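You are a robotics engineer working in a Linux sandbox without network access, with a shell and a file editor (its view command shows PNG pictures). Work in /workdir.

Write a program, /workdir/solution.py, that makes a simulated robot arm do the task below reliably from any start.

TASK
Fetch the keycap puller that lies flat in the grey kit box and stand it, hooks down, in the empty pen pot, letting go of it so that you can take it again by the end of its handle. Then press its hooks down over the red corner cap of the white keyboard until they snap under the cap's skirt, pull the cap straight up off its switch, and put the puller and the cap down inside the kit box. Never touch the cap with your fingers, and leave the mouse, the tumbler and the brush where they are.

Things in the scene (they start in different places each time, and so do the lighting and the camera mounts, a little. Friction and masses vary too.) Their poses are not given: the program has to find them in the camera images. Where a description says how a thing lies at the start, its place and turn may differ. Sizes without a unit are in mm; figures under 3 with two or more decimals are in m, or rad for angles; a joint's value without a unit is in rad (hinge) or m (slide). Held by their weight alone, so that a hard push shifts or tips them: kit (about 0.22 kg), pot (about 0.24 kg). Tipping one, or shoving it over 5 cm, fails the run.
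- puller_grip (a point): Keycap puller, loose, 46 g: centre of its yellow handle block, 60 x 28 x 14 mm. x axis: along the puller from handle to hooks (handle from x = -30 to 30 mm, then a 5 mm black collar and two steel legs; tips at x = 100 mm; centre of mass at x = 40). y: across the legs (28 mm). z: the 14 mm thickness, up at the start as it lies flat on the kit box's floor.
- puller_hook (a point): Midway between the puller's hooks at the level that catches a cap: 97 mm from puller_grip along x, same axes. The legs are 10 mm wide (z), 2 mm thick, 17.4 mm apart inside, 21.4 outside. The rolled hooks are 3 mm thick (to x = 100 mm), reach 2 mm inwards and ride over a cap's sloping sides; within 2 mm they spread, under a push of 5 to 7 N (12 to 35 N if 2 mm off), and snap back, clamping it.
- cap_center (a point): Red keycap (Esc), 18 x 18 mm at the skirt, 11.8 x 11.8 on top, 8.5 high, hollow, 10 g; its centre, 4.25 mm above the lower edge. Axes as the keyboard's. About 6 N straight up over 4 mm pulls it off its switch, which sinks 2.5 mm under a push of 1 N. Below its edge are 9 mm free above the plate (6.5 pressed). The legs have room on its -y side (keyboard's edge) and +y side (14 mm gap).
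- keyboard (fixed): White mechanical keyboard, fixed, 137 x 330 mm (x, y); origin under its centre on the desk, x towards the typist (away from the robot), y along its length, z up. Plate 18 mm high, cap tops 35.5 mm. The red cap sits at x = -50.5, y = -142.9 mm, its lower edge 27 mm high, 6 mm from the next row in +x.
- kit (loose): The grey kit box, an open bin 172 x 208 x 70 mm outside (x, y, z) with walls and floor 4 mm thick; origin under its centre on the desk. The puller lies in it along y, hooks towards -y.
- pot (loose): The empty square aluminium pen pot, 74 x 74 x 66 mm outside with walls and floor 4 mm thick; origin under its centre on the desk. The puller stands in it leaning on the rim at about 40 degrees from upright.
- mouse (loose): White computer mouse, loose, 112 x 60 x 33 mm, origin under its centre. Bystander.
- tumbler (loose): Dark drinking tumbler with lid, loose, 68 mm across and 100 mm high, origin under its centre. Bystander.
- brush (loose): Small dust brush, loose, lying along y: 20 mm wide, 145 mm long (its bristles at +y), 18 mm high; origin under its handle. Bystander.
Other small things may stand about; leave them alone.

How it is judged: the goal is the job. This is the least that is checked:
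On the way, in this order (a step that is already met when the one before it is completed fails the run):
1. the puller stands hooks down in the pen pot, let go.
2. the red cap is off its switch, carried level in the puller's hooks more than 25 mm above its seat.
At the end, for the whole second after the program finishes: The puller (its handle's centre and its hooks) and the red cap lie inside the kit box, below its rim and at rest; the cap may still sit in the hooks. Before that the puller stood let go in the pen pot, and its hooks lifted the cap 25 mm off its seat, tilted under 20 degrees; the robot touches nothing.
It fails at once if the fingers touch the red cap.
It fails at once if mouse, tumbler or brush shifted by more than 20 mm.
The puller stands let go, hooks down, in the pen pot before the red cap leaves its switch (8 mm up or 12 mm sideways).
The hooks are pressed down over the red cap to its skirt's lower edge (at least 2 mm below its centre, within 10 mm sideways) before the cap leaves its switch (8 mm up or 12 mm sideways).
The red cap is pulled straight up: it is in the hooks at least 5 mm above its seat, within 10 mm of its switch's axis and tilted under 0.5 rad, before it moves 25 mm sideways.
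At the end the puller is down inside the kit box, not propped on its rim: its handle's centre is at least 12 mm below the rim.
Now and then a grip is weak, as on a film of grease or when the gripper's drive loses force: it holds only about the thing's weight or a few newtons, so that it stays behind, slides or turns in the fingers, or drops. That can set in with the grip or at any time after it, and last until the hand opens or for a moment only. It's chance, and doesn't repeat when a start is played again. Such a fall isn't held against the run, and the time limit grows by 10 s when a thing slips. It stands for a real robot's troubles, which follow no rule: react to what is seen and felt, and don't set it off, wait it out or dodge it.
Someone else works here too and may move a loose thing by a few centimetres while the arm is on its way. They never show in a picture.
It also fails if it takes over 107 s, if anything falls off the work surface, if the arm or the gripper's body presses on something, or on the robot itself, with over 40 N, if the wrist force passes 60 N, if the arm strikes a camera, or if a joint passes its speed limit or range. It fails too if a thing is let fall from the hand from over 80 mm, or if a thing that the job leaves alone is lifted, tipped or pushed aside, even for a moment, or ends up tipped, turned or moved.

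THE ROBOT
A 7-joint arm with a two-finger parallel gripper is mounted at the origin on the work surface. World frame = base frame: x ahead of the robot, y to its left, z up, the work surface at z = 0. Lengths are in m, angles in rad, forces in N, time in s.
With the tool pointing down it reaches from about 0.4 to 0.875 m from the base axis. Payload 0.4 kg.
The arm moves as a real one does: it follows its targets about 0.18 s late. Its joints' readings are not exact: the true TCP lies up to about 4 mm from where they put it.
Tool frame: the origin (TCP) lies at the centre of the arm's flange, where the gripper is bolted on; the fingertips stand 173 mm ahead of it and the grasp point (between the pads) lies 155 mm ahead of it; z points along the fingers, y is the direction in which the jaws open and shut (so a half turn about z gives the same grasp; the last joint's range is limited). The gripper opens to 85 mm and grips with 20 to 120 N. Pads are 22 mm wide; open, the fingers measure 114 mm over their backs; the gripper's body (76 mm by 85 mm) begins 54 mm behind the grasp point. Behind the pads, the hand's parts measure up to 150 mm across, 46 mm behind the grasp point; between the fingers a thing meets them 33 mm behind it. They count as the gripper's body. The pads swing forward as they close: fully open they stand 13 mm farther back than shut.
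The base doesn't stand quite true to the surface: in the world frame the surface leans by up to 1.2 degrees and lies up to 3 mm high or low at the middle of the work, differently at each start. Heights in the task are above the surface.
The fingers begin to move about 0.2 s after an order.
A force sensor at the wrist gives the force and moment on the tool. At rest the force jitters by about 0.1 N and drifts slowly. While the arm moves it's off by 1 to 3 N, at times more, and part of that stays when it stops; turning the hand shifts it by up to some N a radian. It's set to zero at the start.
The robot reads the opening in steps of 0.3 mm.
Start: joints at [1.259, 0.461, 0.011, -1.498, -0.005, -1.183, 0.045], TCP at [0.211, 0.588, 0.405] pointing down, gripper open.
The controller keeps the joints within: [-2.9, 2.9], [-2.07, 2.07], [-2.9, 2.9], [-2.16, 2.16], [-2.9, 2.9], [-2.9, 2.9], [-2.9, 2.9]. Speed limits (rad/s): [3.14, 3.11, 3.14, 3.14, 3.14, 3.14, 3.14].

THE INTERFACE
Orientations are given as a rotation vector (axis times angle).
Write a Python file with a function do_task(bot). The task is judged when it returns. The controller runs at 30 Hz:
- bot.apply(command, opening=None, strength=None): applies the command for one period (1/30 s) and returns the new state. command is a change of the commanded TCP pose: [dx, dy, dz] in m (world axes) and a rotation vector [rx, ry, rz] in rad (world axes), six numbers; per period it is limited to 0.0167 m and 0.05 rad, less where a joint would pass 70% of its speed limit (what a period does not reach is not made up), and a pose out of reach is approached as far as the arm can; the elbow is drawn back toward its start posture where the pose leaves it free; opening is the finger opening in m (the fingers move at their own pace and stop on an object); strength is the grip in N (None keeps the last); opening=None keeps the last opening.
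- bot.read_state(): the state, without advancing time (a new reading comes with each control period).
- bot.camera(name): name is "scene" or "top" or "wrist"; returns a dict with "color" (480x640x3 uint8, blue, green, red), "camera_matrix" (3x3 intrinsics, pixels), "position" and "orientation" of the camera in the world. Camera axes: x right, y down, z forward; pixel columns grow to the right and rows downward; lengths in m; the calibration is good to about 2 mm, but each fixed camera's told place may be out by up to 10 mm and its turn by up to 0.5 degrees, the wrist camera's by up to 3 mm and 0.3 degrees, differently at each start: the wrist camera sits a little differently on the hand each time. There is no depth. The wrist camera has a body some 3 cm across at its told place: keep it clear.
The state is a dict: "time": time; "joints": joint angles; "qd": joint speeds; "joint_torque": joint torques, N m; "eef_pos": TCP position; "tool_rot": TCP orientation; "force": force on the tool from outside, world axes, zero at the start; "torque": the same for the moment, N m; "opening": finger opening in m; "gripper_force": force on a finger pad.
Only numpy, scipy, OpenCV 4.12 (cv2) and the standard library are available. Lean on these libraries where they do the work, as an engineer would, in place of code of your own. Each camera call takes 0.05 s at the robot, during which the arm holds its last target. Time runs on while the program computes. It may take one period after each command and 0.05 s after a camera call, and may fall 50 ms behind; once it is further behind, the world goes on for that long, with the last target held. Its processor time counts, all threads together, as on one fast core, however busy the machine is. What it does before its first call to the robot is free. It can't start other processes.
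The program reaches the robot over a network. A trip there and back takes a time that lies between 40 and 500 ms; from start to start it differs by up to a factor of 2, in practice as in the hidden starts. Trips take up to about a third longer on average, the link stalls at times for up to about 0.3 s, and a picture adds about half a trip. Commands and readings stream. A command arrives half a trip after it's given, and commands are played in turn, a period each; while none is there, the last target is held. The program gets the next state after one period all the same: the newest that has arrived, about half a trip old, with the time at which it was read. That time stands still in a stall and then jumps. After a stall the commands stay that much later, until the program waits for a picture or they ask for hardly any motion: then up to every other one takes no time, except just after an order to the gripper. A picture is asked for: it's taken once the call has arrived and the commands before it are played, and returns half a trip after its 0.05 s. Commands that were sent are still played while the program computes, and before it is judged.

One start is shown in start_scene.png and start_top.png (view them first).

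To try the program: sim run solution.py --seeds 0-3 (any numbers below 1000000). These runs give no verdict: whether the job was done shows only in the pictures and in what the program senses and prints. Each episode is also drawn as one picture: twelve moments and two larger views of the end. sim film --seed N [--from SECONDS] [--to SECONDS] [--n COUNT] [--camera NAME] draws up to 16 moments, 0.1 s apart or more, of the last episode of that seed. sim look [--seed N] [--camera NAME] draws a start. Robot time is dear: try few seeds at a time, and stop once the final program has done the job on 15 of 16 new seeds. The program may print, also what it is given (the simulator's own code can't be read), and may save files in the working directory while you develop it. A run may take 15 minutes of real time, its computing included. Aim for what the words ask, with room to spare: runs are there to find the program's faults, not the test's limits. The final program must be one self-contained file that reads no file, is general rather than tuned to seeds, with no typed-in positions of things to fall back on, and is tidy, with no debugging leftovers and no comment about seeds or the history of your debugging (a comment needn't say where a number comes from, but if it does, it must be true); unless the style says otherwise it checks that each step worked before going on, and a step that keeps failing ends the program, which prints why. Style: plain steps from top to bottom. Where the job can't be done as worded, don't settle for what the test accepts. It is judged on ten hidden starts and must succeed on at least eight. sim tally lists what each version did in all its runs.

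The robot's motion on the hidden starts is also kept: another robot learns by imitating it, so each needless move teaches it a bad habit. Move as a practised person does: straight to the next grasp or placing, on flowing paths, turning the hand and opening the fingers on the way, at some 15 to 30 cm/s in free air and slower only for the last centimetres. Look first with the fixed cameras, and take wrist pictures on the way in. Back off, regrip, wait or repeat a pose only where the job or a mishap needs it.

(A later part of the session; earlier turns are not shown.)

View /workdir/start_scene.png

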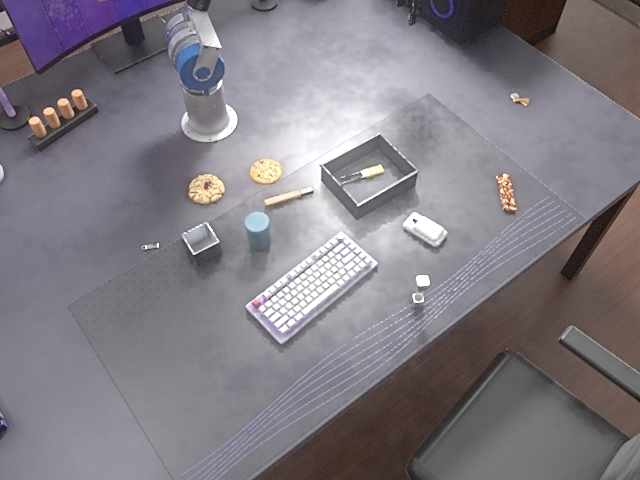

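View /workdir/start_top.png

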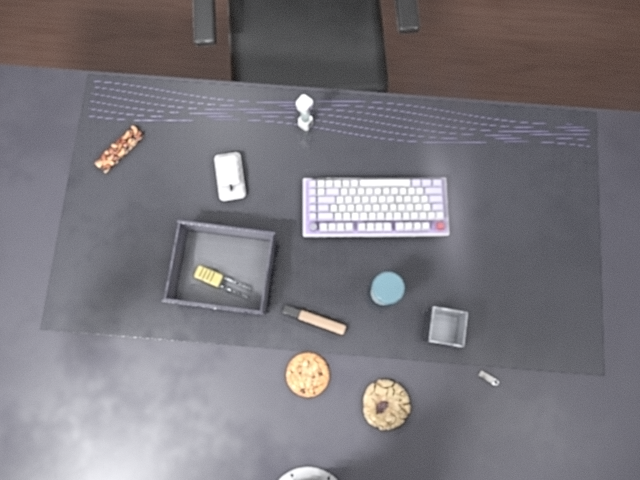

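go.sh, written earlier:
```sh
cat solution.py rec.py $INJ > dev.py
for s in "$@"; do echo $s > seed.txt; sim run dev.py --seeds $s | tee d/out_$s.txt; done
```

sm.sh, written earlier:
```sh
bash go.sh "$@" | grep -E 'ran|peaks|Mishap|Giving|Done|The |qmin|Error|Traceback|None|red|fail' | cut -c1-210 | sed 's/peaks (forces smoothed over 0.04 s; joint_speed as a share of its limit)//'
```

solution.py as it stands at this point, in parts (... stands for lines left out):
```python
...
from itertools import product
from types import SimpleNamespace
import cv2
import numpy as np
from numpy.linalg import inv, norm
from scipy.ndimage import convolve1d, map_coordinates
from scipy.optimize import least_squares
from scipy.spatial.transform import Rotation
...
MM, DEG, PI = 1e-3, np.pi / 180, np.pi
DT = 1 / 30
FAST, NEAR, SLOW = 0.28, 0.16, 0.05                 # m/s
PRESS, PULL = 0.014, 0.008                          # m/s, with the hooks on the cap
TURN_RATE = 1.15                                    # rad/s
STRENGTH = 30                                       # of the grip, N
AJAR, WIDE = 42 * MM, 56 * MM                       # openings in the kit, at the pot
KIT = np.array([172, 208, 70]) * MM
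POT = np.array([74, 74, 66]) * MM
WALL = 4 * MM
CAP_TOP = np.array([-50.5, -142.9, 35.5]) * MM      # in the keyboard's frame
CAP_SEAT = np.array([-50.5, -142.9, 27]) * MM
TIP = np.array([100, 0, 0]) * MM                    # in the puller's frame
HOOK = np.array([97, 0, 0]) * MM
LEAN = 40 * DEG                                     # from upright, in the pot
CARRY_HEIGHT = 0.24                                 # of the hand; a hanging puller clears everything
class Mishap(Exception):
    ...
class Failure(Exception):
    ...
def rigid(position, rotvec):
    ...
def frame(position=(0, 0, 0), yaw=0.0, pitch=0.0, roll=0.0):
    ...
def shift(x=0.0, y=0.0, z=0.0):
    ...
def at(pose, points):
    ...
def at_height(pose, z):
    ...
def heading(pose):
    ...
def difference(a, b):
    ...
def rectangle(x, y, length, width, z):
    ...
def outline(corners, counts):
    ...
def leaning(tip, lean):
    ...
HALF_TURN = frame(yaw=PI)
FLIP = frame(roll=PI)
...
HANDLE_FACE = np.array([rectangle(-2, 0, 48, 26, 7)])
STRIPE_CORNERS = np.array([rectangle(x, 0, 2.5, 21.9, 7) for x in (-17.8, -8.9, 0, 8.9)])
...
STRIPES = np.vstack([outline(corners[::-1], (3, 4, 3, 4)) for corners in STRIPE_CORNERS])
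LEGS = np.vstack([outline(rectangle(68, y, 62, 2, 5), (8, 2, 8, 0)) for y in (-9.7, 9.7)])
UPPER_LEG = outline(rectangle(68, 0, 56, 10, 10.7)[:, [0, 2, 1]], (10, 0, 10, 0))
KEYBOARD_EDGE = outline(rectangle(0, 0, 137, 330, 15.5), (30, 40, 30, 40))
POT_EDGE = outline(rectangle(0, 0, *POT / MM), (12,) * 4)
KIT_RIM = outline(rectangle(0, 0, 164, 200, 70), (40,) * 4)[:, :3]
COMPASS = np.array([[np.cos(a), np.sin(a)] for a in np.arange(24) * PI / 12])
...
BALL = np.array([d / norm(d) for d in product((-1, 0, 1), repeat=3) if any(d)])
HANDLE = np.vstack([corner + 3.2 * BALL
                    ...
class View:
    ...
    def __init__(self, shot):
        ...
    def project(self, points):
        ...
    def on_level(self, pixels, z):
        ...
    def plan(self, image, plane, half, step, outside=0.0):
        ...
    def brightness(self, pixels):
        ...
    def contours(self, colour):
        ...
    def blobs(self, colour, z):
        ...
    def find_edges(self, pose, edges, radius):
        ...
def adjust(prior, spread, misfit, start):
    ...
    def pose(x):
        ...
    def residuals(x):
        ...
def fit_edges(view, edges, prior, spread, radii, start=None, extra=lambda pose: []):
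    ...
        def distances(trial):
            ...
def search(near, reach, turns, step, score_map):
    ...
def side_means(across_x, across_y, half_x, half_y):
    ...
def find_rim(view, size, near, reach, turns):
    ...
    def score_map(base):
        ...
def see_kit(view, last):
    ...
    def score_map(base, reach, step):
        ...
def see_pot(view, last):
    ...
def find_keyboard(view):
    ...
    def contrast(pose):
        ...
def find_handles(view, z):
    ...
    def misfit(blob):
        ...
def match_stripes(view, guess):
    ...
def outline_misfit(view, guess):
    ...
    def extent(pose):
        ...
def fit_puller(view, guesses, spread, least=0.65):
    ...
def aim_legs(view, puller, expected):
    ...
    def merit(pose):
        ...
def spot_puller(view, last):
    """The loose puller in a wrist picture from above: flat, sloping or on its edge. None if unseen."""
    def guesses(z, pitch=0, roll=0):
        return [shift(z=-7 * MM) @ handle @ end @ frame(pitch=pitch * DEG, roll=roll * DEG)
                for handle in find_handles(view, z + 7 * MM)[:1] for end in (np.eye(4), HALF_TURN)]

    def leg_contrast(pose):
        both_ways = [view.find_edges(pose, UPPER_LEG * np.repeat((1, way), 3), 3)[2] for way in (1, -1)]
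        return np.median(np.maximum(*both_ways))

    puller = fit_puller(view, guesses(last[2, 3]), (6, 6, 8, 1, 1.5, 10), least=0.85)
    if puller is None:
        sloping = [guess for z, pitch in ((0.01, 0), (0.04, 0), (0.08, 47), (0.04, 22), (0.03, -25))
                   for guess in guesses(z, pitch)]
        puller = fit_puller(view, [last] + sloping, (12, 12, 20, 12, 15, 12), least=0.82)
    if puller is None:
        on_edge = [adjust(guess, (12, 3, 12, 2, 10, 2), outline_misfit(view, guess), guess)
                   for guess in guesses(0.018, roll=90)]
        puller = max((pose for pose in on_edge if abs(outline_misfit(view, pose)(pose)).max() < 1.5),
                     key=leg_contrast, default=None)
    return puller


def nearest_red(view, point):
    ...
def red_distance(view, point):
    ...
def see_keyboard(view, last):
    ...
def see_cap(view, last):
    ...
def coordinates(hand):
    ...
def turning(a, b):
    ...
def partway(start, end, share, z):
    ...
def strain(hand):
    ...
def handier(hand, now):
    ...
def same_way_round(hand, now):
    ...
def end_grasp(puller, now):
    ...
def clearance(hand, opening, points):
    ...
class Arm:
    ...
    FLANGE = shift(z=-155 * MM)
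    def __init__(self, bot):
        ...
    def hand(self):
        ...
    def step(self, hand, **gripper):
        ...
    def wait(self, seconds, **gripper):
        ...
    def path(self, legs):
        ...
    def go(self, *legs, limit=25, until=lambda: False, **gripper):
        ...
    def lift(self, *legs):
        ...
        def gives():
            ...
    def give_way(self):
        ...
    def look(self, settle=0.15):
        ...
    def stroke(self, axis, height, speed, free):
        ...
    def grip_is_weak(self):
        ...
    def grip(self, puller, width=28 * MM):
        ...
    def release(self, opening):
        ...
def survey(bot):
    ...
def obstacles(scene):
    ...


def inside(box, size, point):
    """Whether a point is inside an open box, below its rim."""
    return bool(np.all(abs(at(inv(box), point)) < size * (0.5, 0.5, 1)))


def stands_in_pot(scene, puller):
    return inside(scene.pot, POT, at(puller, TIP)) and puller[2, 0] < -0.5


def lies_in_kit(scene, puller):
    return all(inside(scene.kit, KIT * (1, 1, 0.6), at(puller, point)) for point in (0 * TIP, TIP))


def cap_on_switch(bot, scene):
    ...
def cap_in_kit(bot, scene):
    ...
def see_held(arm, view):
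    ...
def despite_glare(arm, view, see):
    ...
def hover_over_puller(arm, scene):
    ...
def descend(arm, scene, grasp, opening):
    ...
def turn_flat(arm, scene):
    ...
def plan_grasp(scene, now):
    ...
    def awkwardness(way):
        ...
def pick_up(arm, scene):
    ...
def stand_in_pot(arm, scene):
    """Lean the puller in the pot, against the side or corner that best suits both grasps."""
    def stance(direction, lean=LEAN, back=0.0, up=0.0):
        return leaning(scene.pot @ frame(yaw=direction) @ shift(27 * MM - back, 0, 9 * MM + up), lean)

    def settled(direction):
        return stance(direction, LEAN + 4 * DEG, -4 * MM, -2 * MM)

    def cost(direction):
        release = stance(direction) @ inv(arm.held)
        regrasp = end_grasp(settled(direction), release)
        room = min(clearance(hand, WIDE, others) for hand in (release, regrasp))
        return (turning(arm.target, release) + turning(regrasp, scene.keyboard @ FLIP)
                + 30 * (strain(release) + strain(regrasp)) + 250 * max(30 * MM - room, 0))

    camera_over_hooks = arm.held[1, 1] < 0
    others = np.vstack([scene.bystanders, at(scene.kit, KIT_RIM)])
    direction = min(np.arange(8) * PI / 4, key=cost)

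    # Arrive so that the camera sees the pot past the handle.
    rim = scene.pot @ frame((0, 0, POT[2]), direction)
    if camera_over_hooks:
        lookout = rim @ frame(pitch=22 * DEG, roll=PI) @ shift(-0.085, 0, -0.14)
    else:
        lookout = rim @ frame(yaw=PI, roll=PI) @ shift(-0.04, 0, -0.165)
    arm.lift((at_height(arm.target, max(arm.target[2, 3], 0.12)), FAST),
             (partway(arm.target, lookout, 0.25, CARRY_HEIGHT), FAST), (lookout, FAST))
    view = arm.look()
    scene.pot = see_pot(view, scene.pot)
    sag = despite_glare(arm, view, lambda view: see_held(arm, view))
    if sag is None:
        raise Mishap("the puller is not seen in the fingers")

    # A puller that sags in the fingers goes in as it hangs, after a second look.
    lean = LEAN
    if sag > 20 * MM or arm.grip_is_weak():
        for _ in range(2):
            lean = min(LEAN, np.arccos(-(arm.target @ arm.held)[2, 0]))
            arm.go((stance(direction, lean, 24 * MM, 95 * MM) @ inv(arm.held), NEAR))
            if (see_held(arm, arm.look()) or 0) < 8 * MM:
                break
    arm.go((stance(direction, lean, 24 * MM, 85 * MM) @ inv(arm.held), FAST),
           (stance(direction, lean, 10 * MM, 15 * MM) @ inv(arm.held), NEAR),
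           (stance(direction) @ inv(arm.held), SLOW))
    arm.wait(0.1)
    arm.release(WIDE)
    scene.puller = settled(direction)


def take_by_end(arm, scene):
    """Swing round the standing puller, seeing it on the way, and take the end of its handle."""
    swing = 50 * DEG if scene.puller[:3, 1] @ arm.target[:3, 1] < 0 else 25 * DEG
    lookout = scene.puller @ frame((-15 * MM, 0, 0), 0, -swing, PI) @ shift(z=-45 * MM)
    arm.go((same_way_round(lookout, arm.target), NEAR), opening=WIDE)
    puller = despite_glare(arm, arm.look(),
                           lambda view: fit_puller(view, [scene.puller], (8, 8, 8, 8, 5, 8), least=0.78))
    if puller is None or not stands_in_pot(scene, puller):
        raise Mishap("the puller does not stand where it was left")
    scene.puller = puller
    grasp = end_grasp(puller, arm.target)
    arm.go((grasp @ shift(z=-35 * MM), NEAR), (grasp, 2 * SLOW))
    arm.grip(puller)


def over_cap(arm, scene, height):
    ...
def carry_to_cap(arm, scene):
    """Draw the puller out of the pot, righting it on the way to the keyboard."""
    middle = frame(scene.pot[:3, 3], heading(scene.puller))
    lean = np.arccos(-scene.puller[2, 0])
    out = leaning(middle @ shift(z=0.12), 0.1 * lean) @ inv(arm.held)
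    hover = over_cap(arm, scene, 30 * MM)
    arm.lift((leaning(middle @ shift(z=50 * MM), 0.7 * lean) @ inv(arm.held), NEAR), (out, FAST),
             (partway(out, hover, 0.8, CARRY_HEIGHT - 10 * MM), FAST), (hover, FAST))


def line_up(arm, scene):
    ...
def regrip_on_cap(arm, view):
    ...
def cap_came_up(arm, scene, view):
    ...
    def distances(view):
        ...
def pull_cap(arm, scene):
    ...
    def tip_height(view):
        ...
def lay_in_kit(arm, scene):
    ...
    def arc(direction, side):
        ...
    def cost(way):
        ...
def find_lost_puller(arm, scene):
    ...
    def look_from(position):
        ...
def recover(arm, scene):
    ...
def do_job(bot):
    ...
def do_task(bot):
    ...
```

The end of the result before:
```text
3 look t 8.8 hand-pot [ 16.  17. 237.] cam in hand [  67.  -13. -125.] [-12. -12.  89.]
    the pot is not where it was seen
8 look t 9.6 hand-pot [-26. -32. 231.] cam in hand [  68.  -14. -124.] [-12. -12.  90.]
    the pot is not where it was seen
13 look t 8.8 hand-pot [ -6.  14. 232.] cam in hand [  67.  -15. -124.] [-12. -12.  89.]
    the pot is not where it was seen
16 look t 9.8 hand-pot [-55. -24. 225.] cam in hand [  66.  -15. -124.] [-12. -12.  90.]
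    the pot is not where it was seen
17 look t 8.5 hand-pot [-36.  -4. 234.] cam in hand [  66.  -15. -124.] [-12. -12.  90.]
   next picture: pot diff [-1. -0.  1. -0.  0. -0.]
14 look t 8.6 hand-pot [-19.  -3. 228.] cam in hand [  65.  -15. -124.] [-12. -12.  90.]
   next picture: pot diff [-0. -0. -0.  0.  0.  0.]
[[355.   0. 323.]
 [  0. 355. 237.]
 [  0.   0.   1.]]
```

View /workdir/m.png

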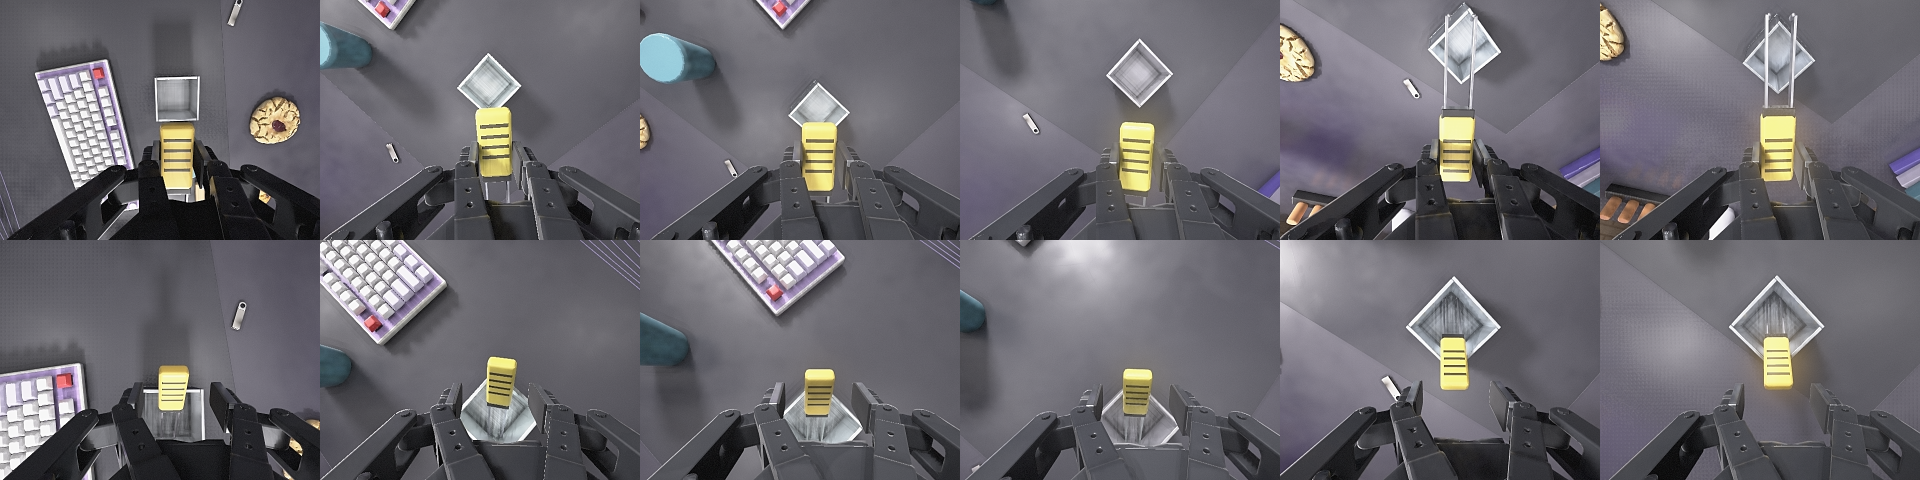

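```bash
cd /workdir && cat > t21.py <<'E'
import pickle,numpy as np,cv2
from solution import *
np.set_printoptions(suppress=True,precision=0)
for s,tm in ((2,19.1),(3,7.8),(8,10.7),(13,7.9),(16,8.8)):
    log,pics,fits=pickle.load(open(f'd/run_{s}.pkl','rb'))
    pots=[f for f in fits if len(f[1])==len(POT_EDGE)]
    i,pot=pots[0][0],pots[0][3]
    print(s,'moved',tm,'looks',[round(pics[f[0]][3]['time'],1) for f in pots])
    for dt in (-0.5,0,0.5):
        st=min((l[3] for l in log),key=lambda st:abs(st['time']-tm-dt)); hand=rigid(st['eef_pos'],st['tool_rot'])@shift(z=.155)
        d=(hand-pot)[:3,3]*1e3
        print('   t %.1f'%st['time'],d,'%.0f'%norm(d))
E
python3 t21.py; cut -c1-150 d/out_8.txt | head -24
```

```bash
cd /workdir && sim film --seed 105 --from 8.4 --to 10.6 --n 12 --camera top; sim film --seed 8 --from 9.4 --to 11.6 --n 12 --camera wrist
```

```text
2 moved 19.1 looks [18.3]
   t 18.6 [  0. -18. 233.] 233
   t 19.2 [ -5. -44. 195.] 200
   t 19.6 [ -6. -46. 154.] 161
3 moved 7.8 looks [8.8]
   t 7.3 [ 87. 276. 243.] 378
   t 7.8 [ 61. 180. 240.] 306
   t 8.3 [ 31.  73. 240.] 253
8 moved 10.7 looks [9.6]
   t 10.2 [-25. -34. 230.] 233
   t 10.7 [  4.  -1. 203.] 203
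   t 11.3 [ 27.  26. 146.] 151
13 moved 7.9 looks [8.8]
   t 7.4 [-37. 325. 239.] 406
   t 7.9 [-23. 185. 238.] 302
   t 8.4 [-11.  49. 236.] 241
16 moved 8.8 looks [9.8]
   t 8.3 [-35. 288. 231.] 371
   t 8.8 [-47. 146. 230.] 277
   t 9.3 [-57.  11. 229.] 237
seed 8: ran (33.49 s, 0.9 s of it while the program computed)
  peaks (forces smoothed over 0.04 s; joint_speed as a share of its limit): {'wrist_N': 18.08, 'joint_speed': 0.37}; upsets: ['pot was moved 16 mm at 
  printed:
      0.2 #0 kbd [533.8 -45.5   0. ] [ 4.8 -0.  -0. ] m 0.63
      0.2 #0 box 0.68 [510.4 397.    0. ] [-6.  0.  0.] moved [-42. -32.]
      0.4 #0 box 0.84 [ 544.5 -403.4    0. ] [3. 0. 0.] moved [  11. -358.]
      3.1 #2 puller [549.5 431.7  14.4] [-125.5   -1.1   -0.1] ['0.98'] of 4
      3.1 #2 box 0.36 [513.  402.8   3.4] [-6.  0.  0.] moved [3. 6.]
      3.2 #2 box 0.36 [512.9 401.8   3.4] [-5.5  0.   0. ] moved [-0. -1.]
      4.7 #2 grip [546.8 427.8  27. ] [ 30.5   1.1 179.7]
      5.3 #2 opening 27.6
      9.6 #3 box 0.77 [ 544.1 -399.5    0. ] [6. 0. 0.] moved [-0.  4.]
      9.6 #3 pot [ 543.2 -398.8    1.4] [ 4.8 -0.  -0. ] m 0.83
      9.8 #3 puller [ 520.5 -422.1  219.6] [-128.2    1.7   -1.7] ['0.84'] of 8
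      9.8 #3 held tip [-91.3   3.9  16.1] centre [ 8.5 -3.  13.4]
     13.6 #4 puller [ 575.3 -363.9   82.1] [-132.2   43.9    9.2] ['1.00'] of 2
     15.5 #4 grip [ 583.6 -354.8   93.9] [ 33.7  49.3 169.8]
     16.2 #4 opening 27.3
     18.8 #5 puller [ 499.3 -191.2  164.1] [-55.8  89.3 -61.3] ['1.00'] of 2
     18.8 #5 held tip [ 13.3  -0.6 117.6] centre [ 5.6 -1.8 17.9]
     18.8 #5 kbd [535.6 -42.6   0.5] [ 4.8 -0.4 -0.2] m 0.79
     20.0 #6 puller [ 497.1 -188.3  141.6] [-28.3  89.5 -33.1] ['1.00'] of 2
     20.0 #6 held tip [ 13.3  -0.6 117.2] centre [ 5.7 -1.8 17.5]
     20.0 #6 kbd [535.7 -42.5  -0.1] [ 4.8  0.1 -0.4] m 0.77
```

```text
picture: /workdir/pics/part_3_105.png
picture: /workdir/pics/part_4_8.png
```

```bash
cd /workdir && cp solution.py d/v18.py && python3 - <<'E'
s=open('solution.py').read()
def rep(a,b):
    global s
    assert s.count(a)==1,a
    s=s.replace(a,b)
rep('''    # Arrive so that the camera sees the pot past the handle.
    rim = scene.pot @ frame((0, 0, POT[2]), direction)
    if camera_over_hooks:
        lookout = rim @ frame(pitch=22 * DEG, roll=PI) @ shift(-0.085, 0, -0.14)
    else:
        lookout = rim @ frame(yaw=PI, roll=PI) @ shift(-0.04, 0, -0.165)
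    arm.lift((at_height(arm.target, max(arm.target[2, 3], 0.12)), FAST),
             (partway(arm.target, lookout, 0.25, CARRY_HEIGHT), FAST), (lookout, FAST))
''','''    # Arrive so that the camera sees the pot past the handle, as low as a hanging puller allows.
    ahead, _, below = at(arm.held, TIP)
    above = scene.pot @ frame((0, 0, POT[2] + below + max(abs(ahead) + 4 * MM, 45 * MM)), direction)
    if camera_over_hooks:
        lookout = above @ frame((-26 * MM, 0, 0), pitch=22 * DEG, roll=PI)
    else:
        lookout = above @ frame((42 * MM, 0, 0), yaw=PI, roll=PI)
    arm.lift((at_height(arm.target, max(arm.target[2, 3], 0.12)), FAST),
             (partway(arm.target, lookout, 0.25, CARRY_HEIGHT), FAST),
             (partway(arm.target, lookout, 0.88, CARRY_HEIGHT - 5 * MM), FAST), (lookout, FAST))
''')
rep('''    if puller is None or not stands_in_pot(scene, puller):
        raise Mishap("the puller does not stand where it was left")
    scene.puller = puller
''','''    if puller is None:
        raise Mishap("the puller is not where it was left")
    moved = at(puller, TIP) - at(scene.puller, TIP)
    if norm(moved) > 40 * MM or not stands(puller):
        raise Mishap("the puller does not stand in the pot")
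    scene.puller, scene.pot = puller, shift(*moved[:2]) @ scene.pot     # its tips rest against the pot's wall
''')
rep('''def stands_in_pot(scene, puller):
    return inside(scene.pot, POT, at(puller, TIP)) and puller[2, 0] < -0.5
''','''def stands(puller):
    return puller[2, 0] < -0.5


def stands_in_pot(scene, puller):
    return stands(puller) and inside(scene.pot, POT, at(puller, TIP))
''')
rep('''    middle = frame(scene.pot[:3, 3], heading(scene.puller))
    lean = np.arccos(-scene.puller[2, 0])
    out = leaning(middle @ shift(z=0.12), 0.1 * lean) @ inv(arm.held)
    hover = over_cap(arm, scene, 30 * MM)
    arm.lift((leaning(middle @ shift(z=50 * MM), 0.7 * lean) @ inv(arm.held), NEAR), (out, FAST),
''','''    lean = np.arccos(-scene.puller[2, 0])
    to_rim = (POT[2] - WALL) * np.tan(lean)
    middle = frame(at(scene.puller, TIP), heading(scene.puller)) @ shift(-to_rim / 2)
    out = leaning(middle @ shift(z=113 * MM), 0.1 * lean) @ inv(arm.held)
    hover = over_cap(arm, scene, 30 * MM)
    arm.lift((leaning(middle @ shift(z=43 * MM), 0.7 * lean) @ inv(arm.held), NEAR), (out, FAST),
''')
open('solution.py','w').write(s)
E
cat > t22.py <<'E'
import pickle,numpy as np
from solution import *
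np.set_printoptions(suppress=True,precision=1)
# does the standing puller still get found if it is some way from where it was expected?
for s in (3,8,13,16,17,14):
    log,pics,fits=pickle.load(open(f'd/run_{s}.pkl','rb'))
    i=[f for f in fits if len(f[1])==len(POT_EDGE)][0][0]+1
    ref=[f for f in fits if f[0]==i][0]; v=View(pics[i][2]); out=[]
    for d in COMPASS[::3]*0.03:
        p=fit_puller(v,[shift(*d)@ref[2]],(8,8,8,8,5,8),least=0.78)
        out.append('--' if p is None else '%.0f/%.0f'%(norm((p-ref[3])[:3,3])*1e3,norm(at(p,TIP)-at(ref[3],TIP))*1e3))
    print(s,out)
E
python3 t22.py
```

```bash
cd /workdir && bash sm.sh 105 8 | grep -v ' red '; grep -E 'pot|#4' d/out_105.txt d/out_8.txt | cut -c1-150
```

```text
3 ['0/0', '0/0', '0/0', '0/0', '0/0', '0/0', '0/0', '0/0']
8 ['0/0', '0/0', '0/0', '0/0', '0/0', '0/0', '0/0', '0/0']
13 ['1/2', '1/3', '1/2', '1/2', '1/2', '1/3', '0/0', '1/3']
16 ['0/0', '0/0', '0/0', '0/0', '0/0', '0/0', '0/0', '0/0']
17 ['0/0', '0/0', '0/0', '0/0', '0/0', '1/0', '0/0', '0/0']
14 ['0/0', '0/0', '0/0', '0/0', '0/0', '0/0', '0/0', '0/0']
```

```text
seed 105: ran (31.41 s, 0.74 s of it while the program computed)
  : {'wrist_N': 7.25, 'joint_speed': 0.48}; upsets: ['pot was moved 29 mm at 8.1 s']
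    qmin [-1.23  0.29 -0.47 -1.84 -0.57 -1.29 -2.18] qmax [ 1.26  0.9   0.27 -1.36  0.47 -0.83  2.39]
seed 8: ran (33.42 s, 0.91 s of it while the program computed)
  : {'wrist_N': 8.07, 'joint_speed': 0.4}; upsets: ['pot was moved 16 mm at 9.3 s']
    qmin [-1.09  0.21 -0.27 -1.92 -0.55 -1.32 -2.03] qmax [ 1.26  1.01  0.53 -1.27  0.73 -0.47  0.15]
d/out_105.txt:  peaks (forces smoothed over 0.04 s; joint_speed as a share of its limit): {'wrist_N': 7.25, 'joint_speed': 0.48}; upsets: ['pot was mo
d/out_105.txt:      8.6 #3 pot [ 439.3 -394.7    3.9] [10.2 -0.  -0.1] m 0.90
d/out_105.txt:     12.5 #4 puller [ 418.9 -423.5   87.4] [57.5 45.9  3.2] ['1.00'] of 2
d/out_105.txt:     13.8 #4 grip [ 412.6 -433.5   99.6] [  53.3  -40.  -177.1]
d/out_105.txt:     14.4 #4 opening 27.6
d/out_8.txt:  peaks (forces smoothed over 0.04 s; joint_speed as a share of its limit): {'wrist_N': 8.07, 'joint_speed': 0.4}; upsets: ['pot was moved
d/out_8.txt:      9.7 #3 pot [ 552.3 -385.6    0. ] [ 4.9 -0.  -0. ] m 0.92
d/out_8.txt:     13.7 #4 puller [ 574.8 -357.3   82.3] [-129.1   45.3   -2.9] ['1.00'] of 2
d/out_8.txt:     15.5 #4 grip [ 582.3 -348.    94.4] [  55.2   48.7 -177. ]
d/out_8.txt:     16.2 #4 opening 27.3
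```

```bash
cd /workdir && grep -hE 'Done|Giving|Mishap' d/out_105.txt d/out_8.txt; python3 - <<'E'
s=open('solution.py').read()
a='''    scene.puller, scene.pot = puller, shift(*moved[:2]) @ scene.pot     # its tips rest against the pot's wall
'''
b='''    scene.puller = puller
    scene.pot = shift(*moved[:2]) @ scene.pot           # the tips rest against the pot's wall
'''
assert a in s
open('solution.py','w').write(s.replace(a,b))
E
md5sum solution.py
cat > fin.sh <<'E'
sim run solution.py --seeds $1 | tee d/final_$1.txt | sed 's/peaks (forces smoothed over 0.04 s; joint_speed as a share of its limit)//' | grep -v printed: | cut -c1-260
E
bash fin.sh 200-203
```

```text
    Done: the puller and the red cap lie in the kit box.
    Done: the puller and the red cap lie in the kit box.
0eae38ae783cdc10ff1d30789e1289e0  solution.py
seed 200: ran (34.39 s, 0.75 s of it while the program computed)
  : {'wrist_N': 14.58, 'joint_speed': 0.45}
    The grip is weak: gripping again.
    Done: the puller and the red cap lie in the kit box.
seed 201: ran (31.51 s, 0.79 s of it while the program computed)
  : {'wrist_N': 11.46, 'joint_speed': 0.58}
    Done: the puller and the red cap lie in the kit box.
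seed 202: ran (34.88 s, 0.7 s of it while the program computed)
  : {'wrist_N': 5.93, 'joint_speed': 0.47}
    The grip is weak: gripping again.
    Done: the puller and the red cap lie in the kit box.
seed 203: ran (34.25 s, 0.76 s of it while the program computed)
  : {'wrist_N': 16.39, 'joint_speed': 0.48}; upsets: ['pot was moved 23 mm at 8.8 s']
    Done: the puller and the red cap lie in the kit box.
seed 200 drawn, picture: /workdir/pics/film_65_200.png
seed 201 drawn, picture: /workdir/pics/film_65_201.png
seed 202 drawn, picture: /workdir/pics/film_65_202.png
seed 203 drawn, picture: /workdir/pics/film_65_203.png
4 run
```

```bash
cd /workdir && cat > t23.py <<'E'
import pickle,numpy as np,sys
for s in sys.argv[1:]:
    log,pics,fits=pickle.load(open(f'd/run_{s}.pkl','rb'))
    for i,l in enumerate(log):
        if l[1]==0.0:
            print(s,'t %.1f'%l[3]['time'],' '.join('%.0f'%m[3]['gripper_force']+('*' if abs(m[0][:3]).max()>4e-4 else '')+('O' if m[1] else '') for m in log[i+8:i+48]))
E
python3 t23.py 14 16 17 8 105 10 11 12 13 15
```

```text
14 t 4.1 0 0 0 0 16 33 33 33 33 33 33* 33* 33* 34* 34* 34* 34* 33* 33* 33* 33* 33* 33* 33* 33* 33* 33* 33* 33* 33* 33* 33* 33* 33* 33* 33* 33* 33* 33* 33*
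14 t 13.8 0 0 0 0 0 0 0 35 35 35 35 35 35* 31* 31* 14* 8* 6O 6 6 6 6 6 6 6 6 0 0 0 0 0* 0* 0* 0* 0* 0* 0* 0* 0* 0*
14 t 15.5 0 0 0 0 29 32 32 32 32 32* 32* 32* 32* 32* 32* 32* 32* 32* 32* 32* 32* 32* 32* 32* 32* 32* 32* 32* 32* 32* 32* 32* 32* 32* 32* 32* 32* 32* 32* 32*
16 t 4.4 0 0 0 0 0 0 25 30 30 30 30 30* 29* 29* 29* 29* 29* 29* 29* 29* 29* 29* 29* 29* 29* 29* 29* 29* 29* 29* 29* 29* 29* 29* 29* 29* 29* 29* 29* 29*
16 t 15.5 0 0 0 0 0 0 0 0 0 36 36 36 37 37 37* 37* 37* 37* 37* 37* 37* 37* 37* 37* 37* 37* 37* 37* 37* 37* 37* 37* 37* 36* 36* 36* 36* 36* 36* 36*
17 t 4.3 0 0 0 0 34 34 34 34 34 34* 34* 34* 34* 34* 34* 34* 34* 34* 34* 34* 34* 34* 34* 34* 34* 34* 34* 34* 34* 34* 34* 34* 34* 34* 34* 34* 34* 34* 34* 34*
17 t 13.7 0 0 0 0 0 0 0 34 34 34 34 34 34* 34* 34* 34* 34* 34* 34* 34* 34* 34* 34* 34* 34* 34* 34* 34* 34* 34* 34* 34* 34* 34* 34* 34* 34* 34* 33* 33*
8 t 4.8 0 0 0 0 4 0 17 30 30 30 30 30 30* 30* 30* 30* 30* 30* 30* 30* 30* 30* 30* 30* 30* 30* 30* 30* 30* 30* 30* 30* 30* 30* 30* 30* 30* 30* 30* 30*
8 t 15.6 0 0 0 0 0 0 0 10 36 36 36 36 36 36* 36* 36* 36* 36* 36* 36* 36* 36* 36* 36* 36* 36* 36* 36* 36* 36* 36* 36* 36* 36* 36* 36* 36* 36* 36* 36*
105 t 4.6 0 0 0 12 30 30 30 30 30 30* 30* 30* 30* 30* 30* 30* 29* 29* 29* 29* 29* 29* 29* 29* 29* 29* 29* 29* 29* 29* 29* 29* 29* 29* 29* 29* 29* 29* 29* 29*
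105 t 13.8 0 0 0 0 0 0 0 32 32 32 32 32 32* 32* 32* 32* 32* 32* 32* 32* 32* 32* 32* 32* 32* 32* 32* 32* 32* 32* 32* 32* 32* 32* 32* 32* 32* 32* 32* 32*
10 t 4.2 0 0 0 0 33 32 32 33 33 33* 33* 33* 33* 33* 33* 33* 33* 32* 32* 32* 32* 32* 32* 32* 32* 32* 32* 32* 32* 32* 32* 32* 32* 32* 32* 32* 32* 32* 32* 32*
10 t 14.6 0 0 0 0 0 0 0 0 0 0 33 33 33 33 33 33* 33* 33* 33* 33* 33* 33* 33* 33* 33* 33* 33* 33* 33* 33* 33* 33* 33* 33* 33* 33* 33* 33* 33* 33*
11 t 4.1 0 0 0 0 0 36 36 36 36 36 36* 36* 36* 36* 36* 36* 36* 36* 35* 35* 35* 35* 35* 35* 35* 35* 35* 35* 35* 35* 35* 35* 35* 35* 35* 35* 35* 35* 35* 35*
11 t 14.7 0 0 0 0 0 0 0 6 37 37 37 37 37* 37* 37* 37* 37* 37* 37* 37* 37* 37* 37* 37* 37* 37* 37* 37* 37* 37* 37* 37* 37* 37* 37* 37* 37* 37* 37* 37*
12 t 4.1 0 0 0 0 35 35 35 35 35 35* 35* 35* 35* 35* 35* 35* 34* 34* 34* 34* 34* 34* 34* 34* 34* 34* 34* 34* 34* 34* 34* 34* 34* 34* 34* 34* 34* 34* 34* 34*
12 t 13.8 0 0 0 0 0 0 0 0 6 36 36 36 36 36 36* 36* 37* 37* 37* 36* 36* 36* 36* 36* 36* 36* 36* 36* 36* 36* 36* 36* 36* 36* 36* 36* 36* 36* 36* 36*
13 t 4.5 0 0 0 0 0 36 35 35 35 35 35* 35* 35* 35* 35* 35* 35* 35* 35* 35* 35* 35* 35* 35* 35* 35* 35* 35* 35* 35* 35* 35* 35* 35* 35* 35* 35* 35* 35* 35*
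13 t 14.4 0 0 0 0 0 0 0 0 36 36 36 36 36 36* 36* 36* 36* 36* 36* 36* 36* 36* 36* 36* 36* 36* 36* 36* 36* 36* 36* 36* 36* 36* 36* 36* 36* 36* 36* 36*
15 t 4.5 0 0 0 1 33 33 33 33 33 33* 33* 33* 33* 33* 33* 33* 33* 33* 33* 33* 33* 33* 33* 33* 33* 33* 33* 33* 33* 33* 33* 33* 33* 33* 33* 33* 33* 33* 33* 33*
15 t 14.3 0 0 0 0 0 0 4 31 31 31 31 32 32* 32* 32* 32* 31* 31* 31* 31* 31* 31* 31* 31* 31* 31* 31* 31* 31* 31* 31* 31* 31* 31* 31* 31* 31* 31* 31* 31*
```

```bash
cd /workdir && md5sum solution.py; ls d/final_*; bash fin.sh 204-207
```

```text
0eae38ae783cdc10ff1d30789e1289e0  solution.py
d/final_200-203.txt
d/final_a.txt
d/final_b.txt
seed 204: ran (34.02 s, 1.32 s of it while the program computed)
  : {'wrist_N': 7.36, 'joint_speed': 0.43}
    Done: the puller and the red cap lie in the kit box.
seed 205: ran (33.15 s, 0.65 s of it while the program computed)
  : {'wrist_N': 6.03, 'joint_speed': 0.55}; upsets: ['pot was moved 21 mm at 9.8 s']
    The grip is weak: gripping again.
    Done: the puller and the red cap lie in the kit box.
seed 206: ran (48.83 s, 1.98 s of it while the program computed)
  : {'wrist_N': 7.72, 'joint_speed': 0.46}; upsets: ['pot was moved 22 mm at 10.1 s']
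    Mishap: the puller is not where it was left.
    The grip is weak: gripping again.
    Done: the puller and the red cap lie in the kit box.
seed 207: ran (33.12 s, 1.67 s of it while the program computed)
  : {'wrist_N': 7.25, 'joint_speed': 0.49}; upsets: ['pot was moved 16 mm at 7.5 s']
    Done: the puller and the red cap lie in the kit box.
seed 204 drawn, picture: /workdir/pics/film_69_204.png
seed 205 drawn, picture: /workdir/pics/film_69_205.png
seed 206 drawn, picture: /workdir/pics/film_69_206.png
seed 207 drawn, picture: /workdir/pics/film_69_207.png
4 run
```

```bash
cd /workdir && sim film --seed 206 --from 8.5 --to 16 --n 16 --camera wrist; sim film --seed 206 --from 16 --to 34 --n 16 --camera wrist; sim film --seed 205 --from 7.5 --to 15 --n 16 --camera wrist; cp $(ls -t pics/part_*_206.png | sed -n 2p) a.png; cp $(ls -t pics/part_*_206.png | sed -n 1p) b.png; cp $(ls -t pics/part_*_205.png | sed -n 1p) c.png
```

View /workdir/a.png

View /workdir/b.png

View /workdir/c.png

```text
picture: /workdir/pics/part_5_206.png
picture: /workdir/pics/part_6_206.png
picture: /workdir/pics/part_7_205.png
```

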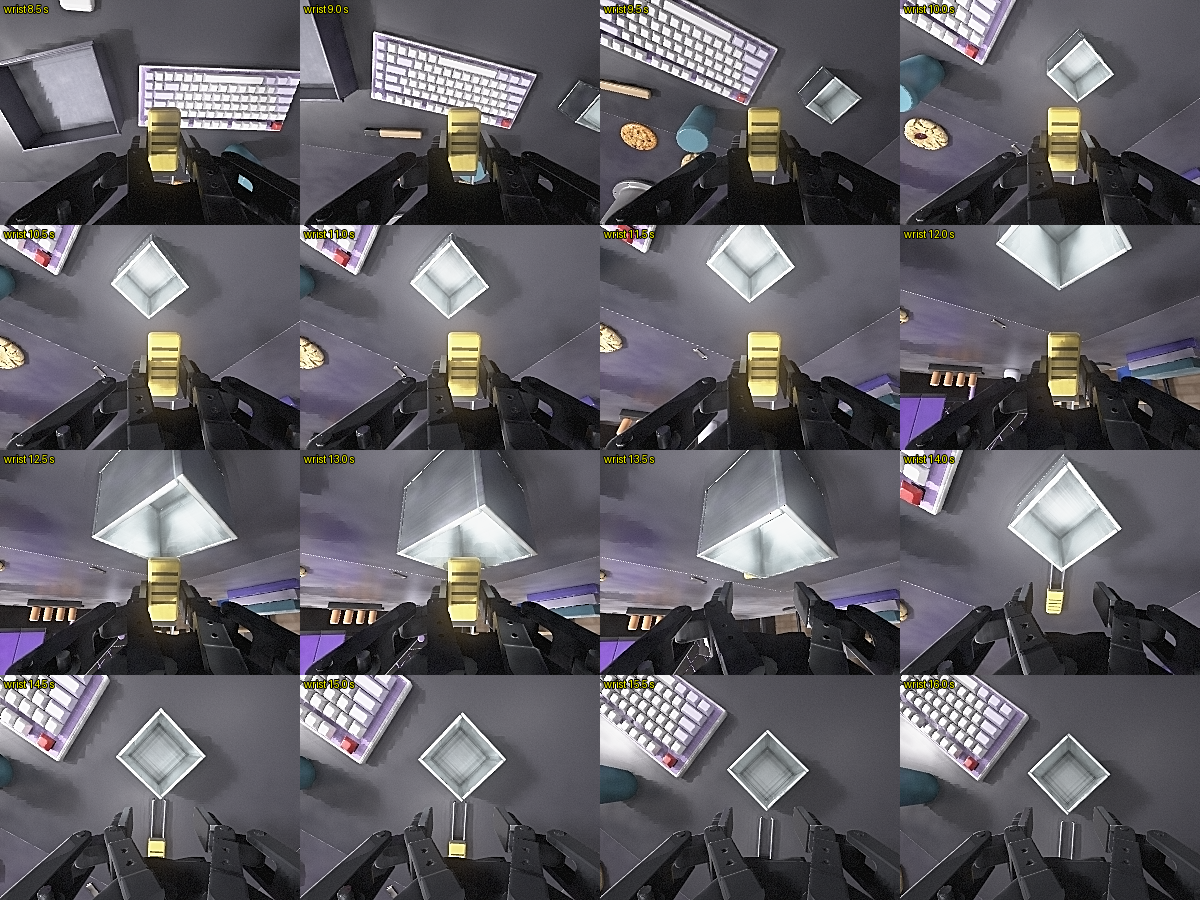

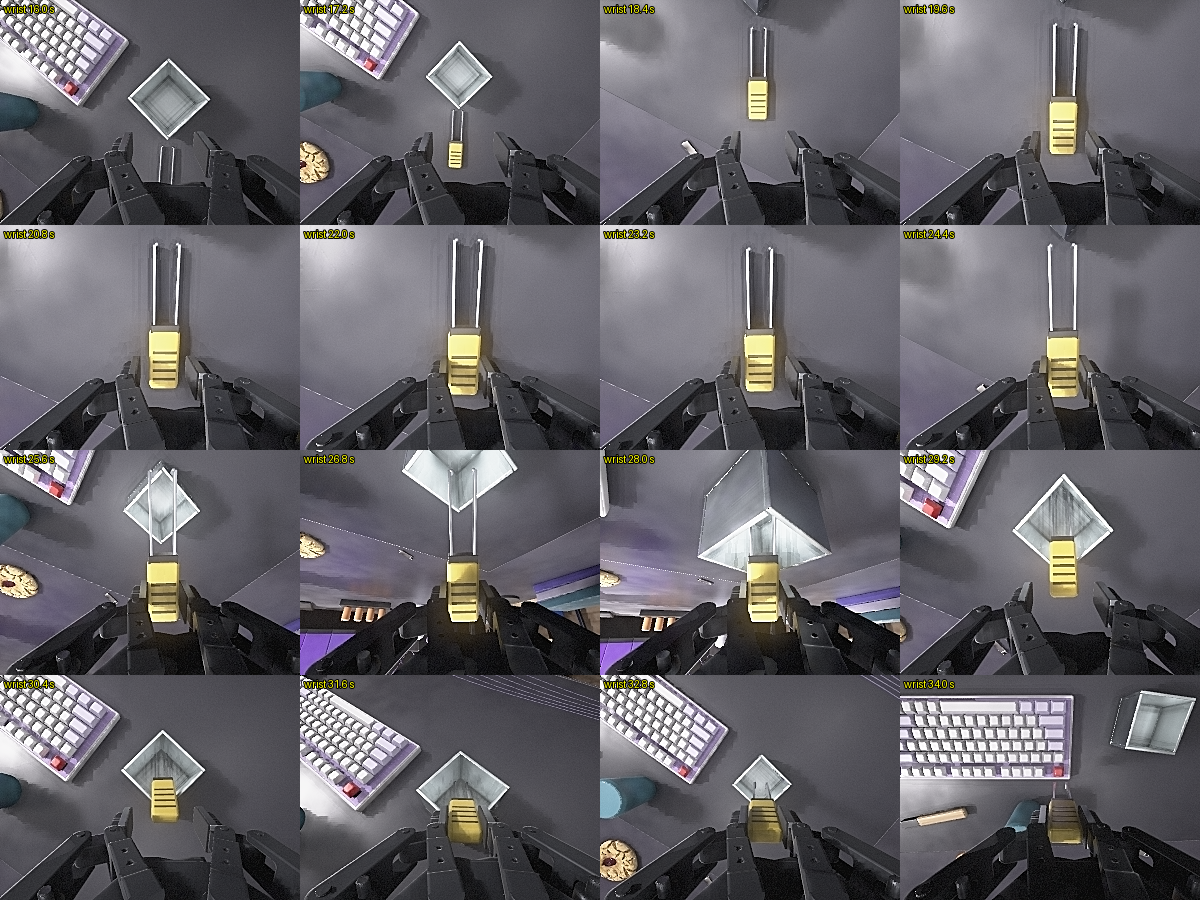

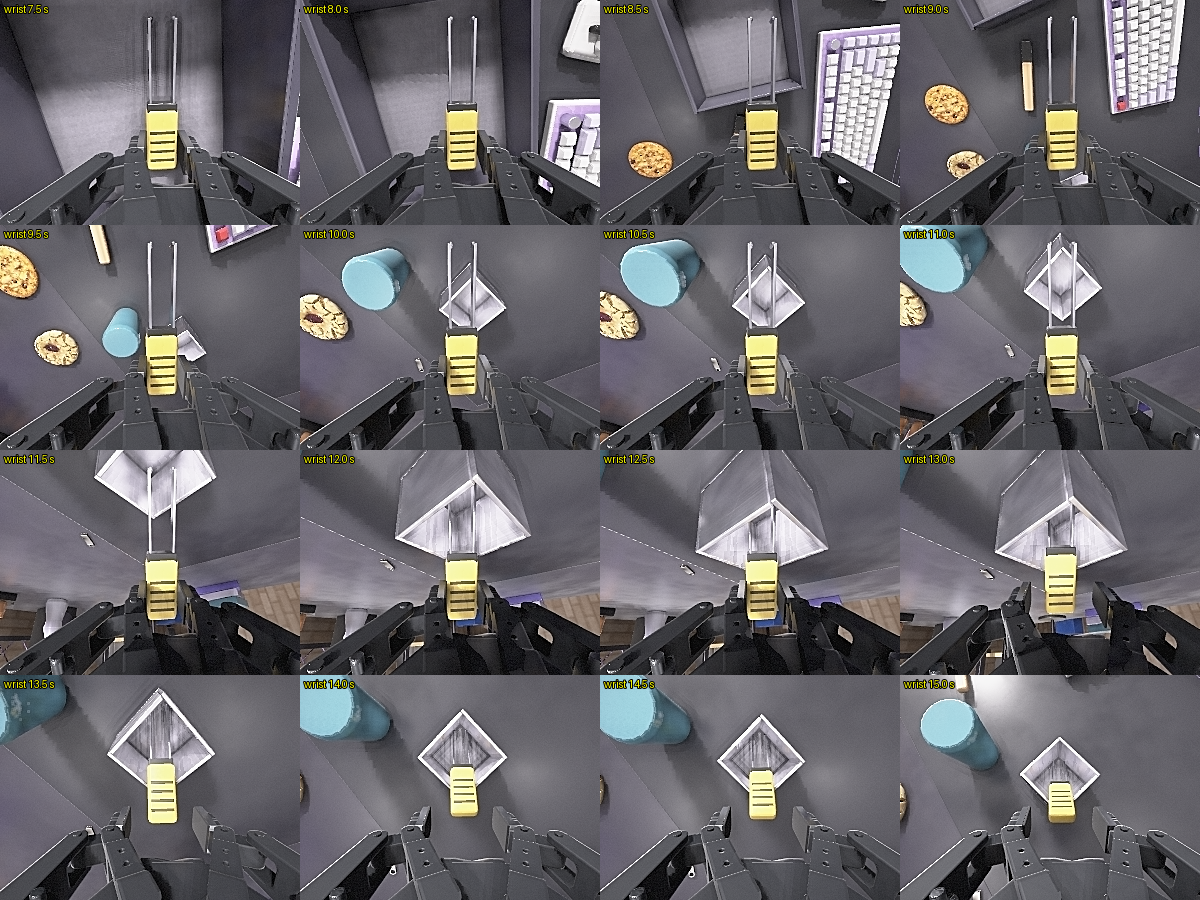

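```bash
cd /workdir && sim tally | tail -1; bash go.sh 206 | cut -c1-170 | head -30; cat show.py; python3 show.py 206:2,3,4
```

View /workdir/m.png

```text
version 20, solution.py as it stands: 8 runs, on seeds 200-207; peak wrist force 16 N, highest fall 64 mm, largest shift of a thing to be left alone 0 mm
seed 206: ran (47.21 s, 2.08 s of it while the program computed)
  peaks (forces smoothed over 0.04 s; joint_speed as a share of its limit): {'wrist_N': 7.61, 'joint_speed': 0.46}; upsets: ['pot was moved 22 mm at 10.1 s']
  printed:
      3.2 #2 puller [616.5 268.4   9.6] [-16.9  -0.5  -0. ] ['0.80'] of 2
      3.3 #2 box 0.38 [582.1 271.5  -1.4] [11.  0.  0.] moved [15. -1.]
      3.3 #2 box 0.32 [580.4 270.2  -1.4] [11.5  0.   0. ] moved [-2. -1.]
      6.4 #2 grip [612.5 269.6  22. ] [-16.9  -0.5 180. ]
      6.9 #2 opening 27.0
     10.4 #3 box 1.00 [ 571.2 -326.3    0. ] [-12.   0.   0.] moved [-3. 15.]
     10.4 #3 pot [ 571.1 -326.9   -4.1] [-11.4  -0.1  -0.1] m 1.00
     11.0 #3 puller [ 552.8 -351.5  177.5] [35.8 20.6  1.3] ['0.73'] of 20
     11.0 #3 held tip [105.1  -1.6   8.7] centre [ 5.1 -1.7 10.7]
     14.8 #4 puller None [] of 2
     15.8 #5 puller None [] of 2
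    Mishap: the puller is not where it was left.
     16.9 #6 puller None [] of 4
     17.0 #6 puller [ 430.8 -417.2    3.8] [33.2  1.8 -0.5] ['1.00'] of 4
     17.2 #7 box 0.98 [ 570.7 -318.6   -4.1] [-11.4   0.    0. ] moved [-0.  8.]
     18.6 #8 puller [ 430.6 -415.6    5.3] [32.9  3.1  0.1] ['1.00'] of 2
     21.6 #8 grip [ 427.8 -417.4   18. ] [  32.9    3.1 -179.9]
     22.1 #8 opening 27.0
     24.2 #9 box 0.85 [ 571.1 -326.9   -4.1] [-11.4   0.    0. ] moved [0. 0.]
     24.2 #9 pot [ 571.6 -326.6   -4.5] [-11.5  -0.1  -0.1] m 0.92
     24.3 #9 puller [ 545.4 -340.9  171. ] [32.9 20.5 -0.6] ['0.89'] of 2
     24.3 #9 held tip [104.6  -0.5  12.2] centre [ 4.6 -1.4 14.4]
     28.2 #10 puller [ 542.4 -345.    77.4] [34.5 44.   3.7] ['1.00'] of 2
     29.5 #10 grip [ 532.3 -351.9   89.2] [  29.5  -41.9 -176.4]
     30.1 #10 opening 27.8
     32.5 #11 puller [ 496.  -185.1  168.2] [-111.    88.1 -109.7] ['0.95'] of 2
     32.5 #11 held tip [  4.5   2.5 117.5] centre [-0.9 -0.4 17.7]
import sys,pickle,cv2,numpy as np,os
from solution import *
im=[];Z=os.environ.get('Z')
for a in sys.argv[1:]:
    s,_,idx=a.partition(':');_,P,F=pickle.load(open('d/run_%s.pkl'%s,'rb'))
    for i in (map(int,idx.split(',')) if idx else range(2,len(P))):
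        i%=len(P);x=P[i][2]['color'].copy();v=View(P[i][2]);o=np.zeros(2);k=1
        if Z:
            x0,y0,k=map(int,Z.split(','));o=np.array([x0,y0]);x=cv2.resize(x[y0:y0+480//k,x0:x0+640//k],None,fx=k,fy=k,interpolation=cv2.INTER_CUBIC)
        for j,e,pr,T,m in F or []:
            if j==i and not os.environ.get('RAW'):
                for u,ok in zip((v.project(at(T,e))-o+.5)*k-.5,m): cv2.circle(x,tuple(int(round(c)) for c in u.clip(-9999,9999)),1,(0,255,0) if ok else (255,0,255),-1)
        cv2.putText(x,'%s:%d t=%.1f'%(s,i,P[i][3]['time']),(5,20),0,.6,(0,255,0),2);im.append(x)
while len(im)%3: im.append(im[0]*0)
cv2.imwrite('m.png',np.vstack([np.hstack(im[i:i+3]) for i in range(0,len(im),3)]))
```

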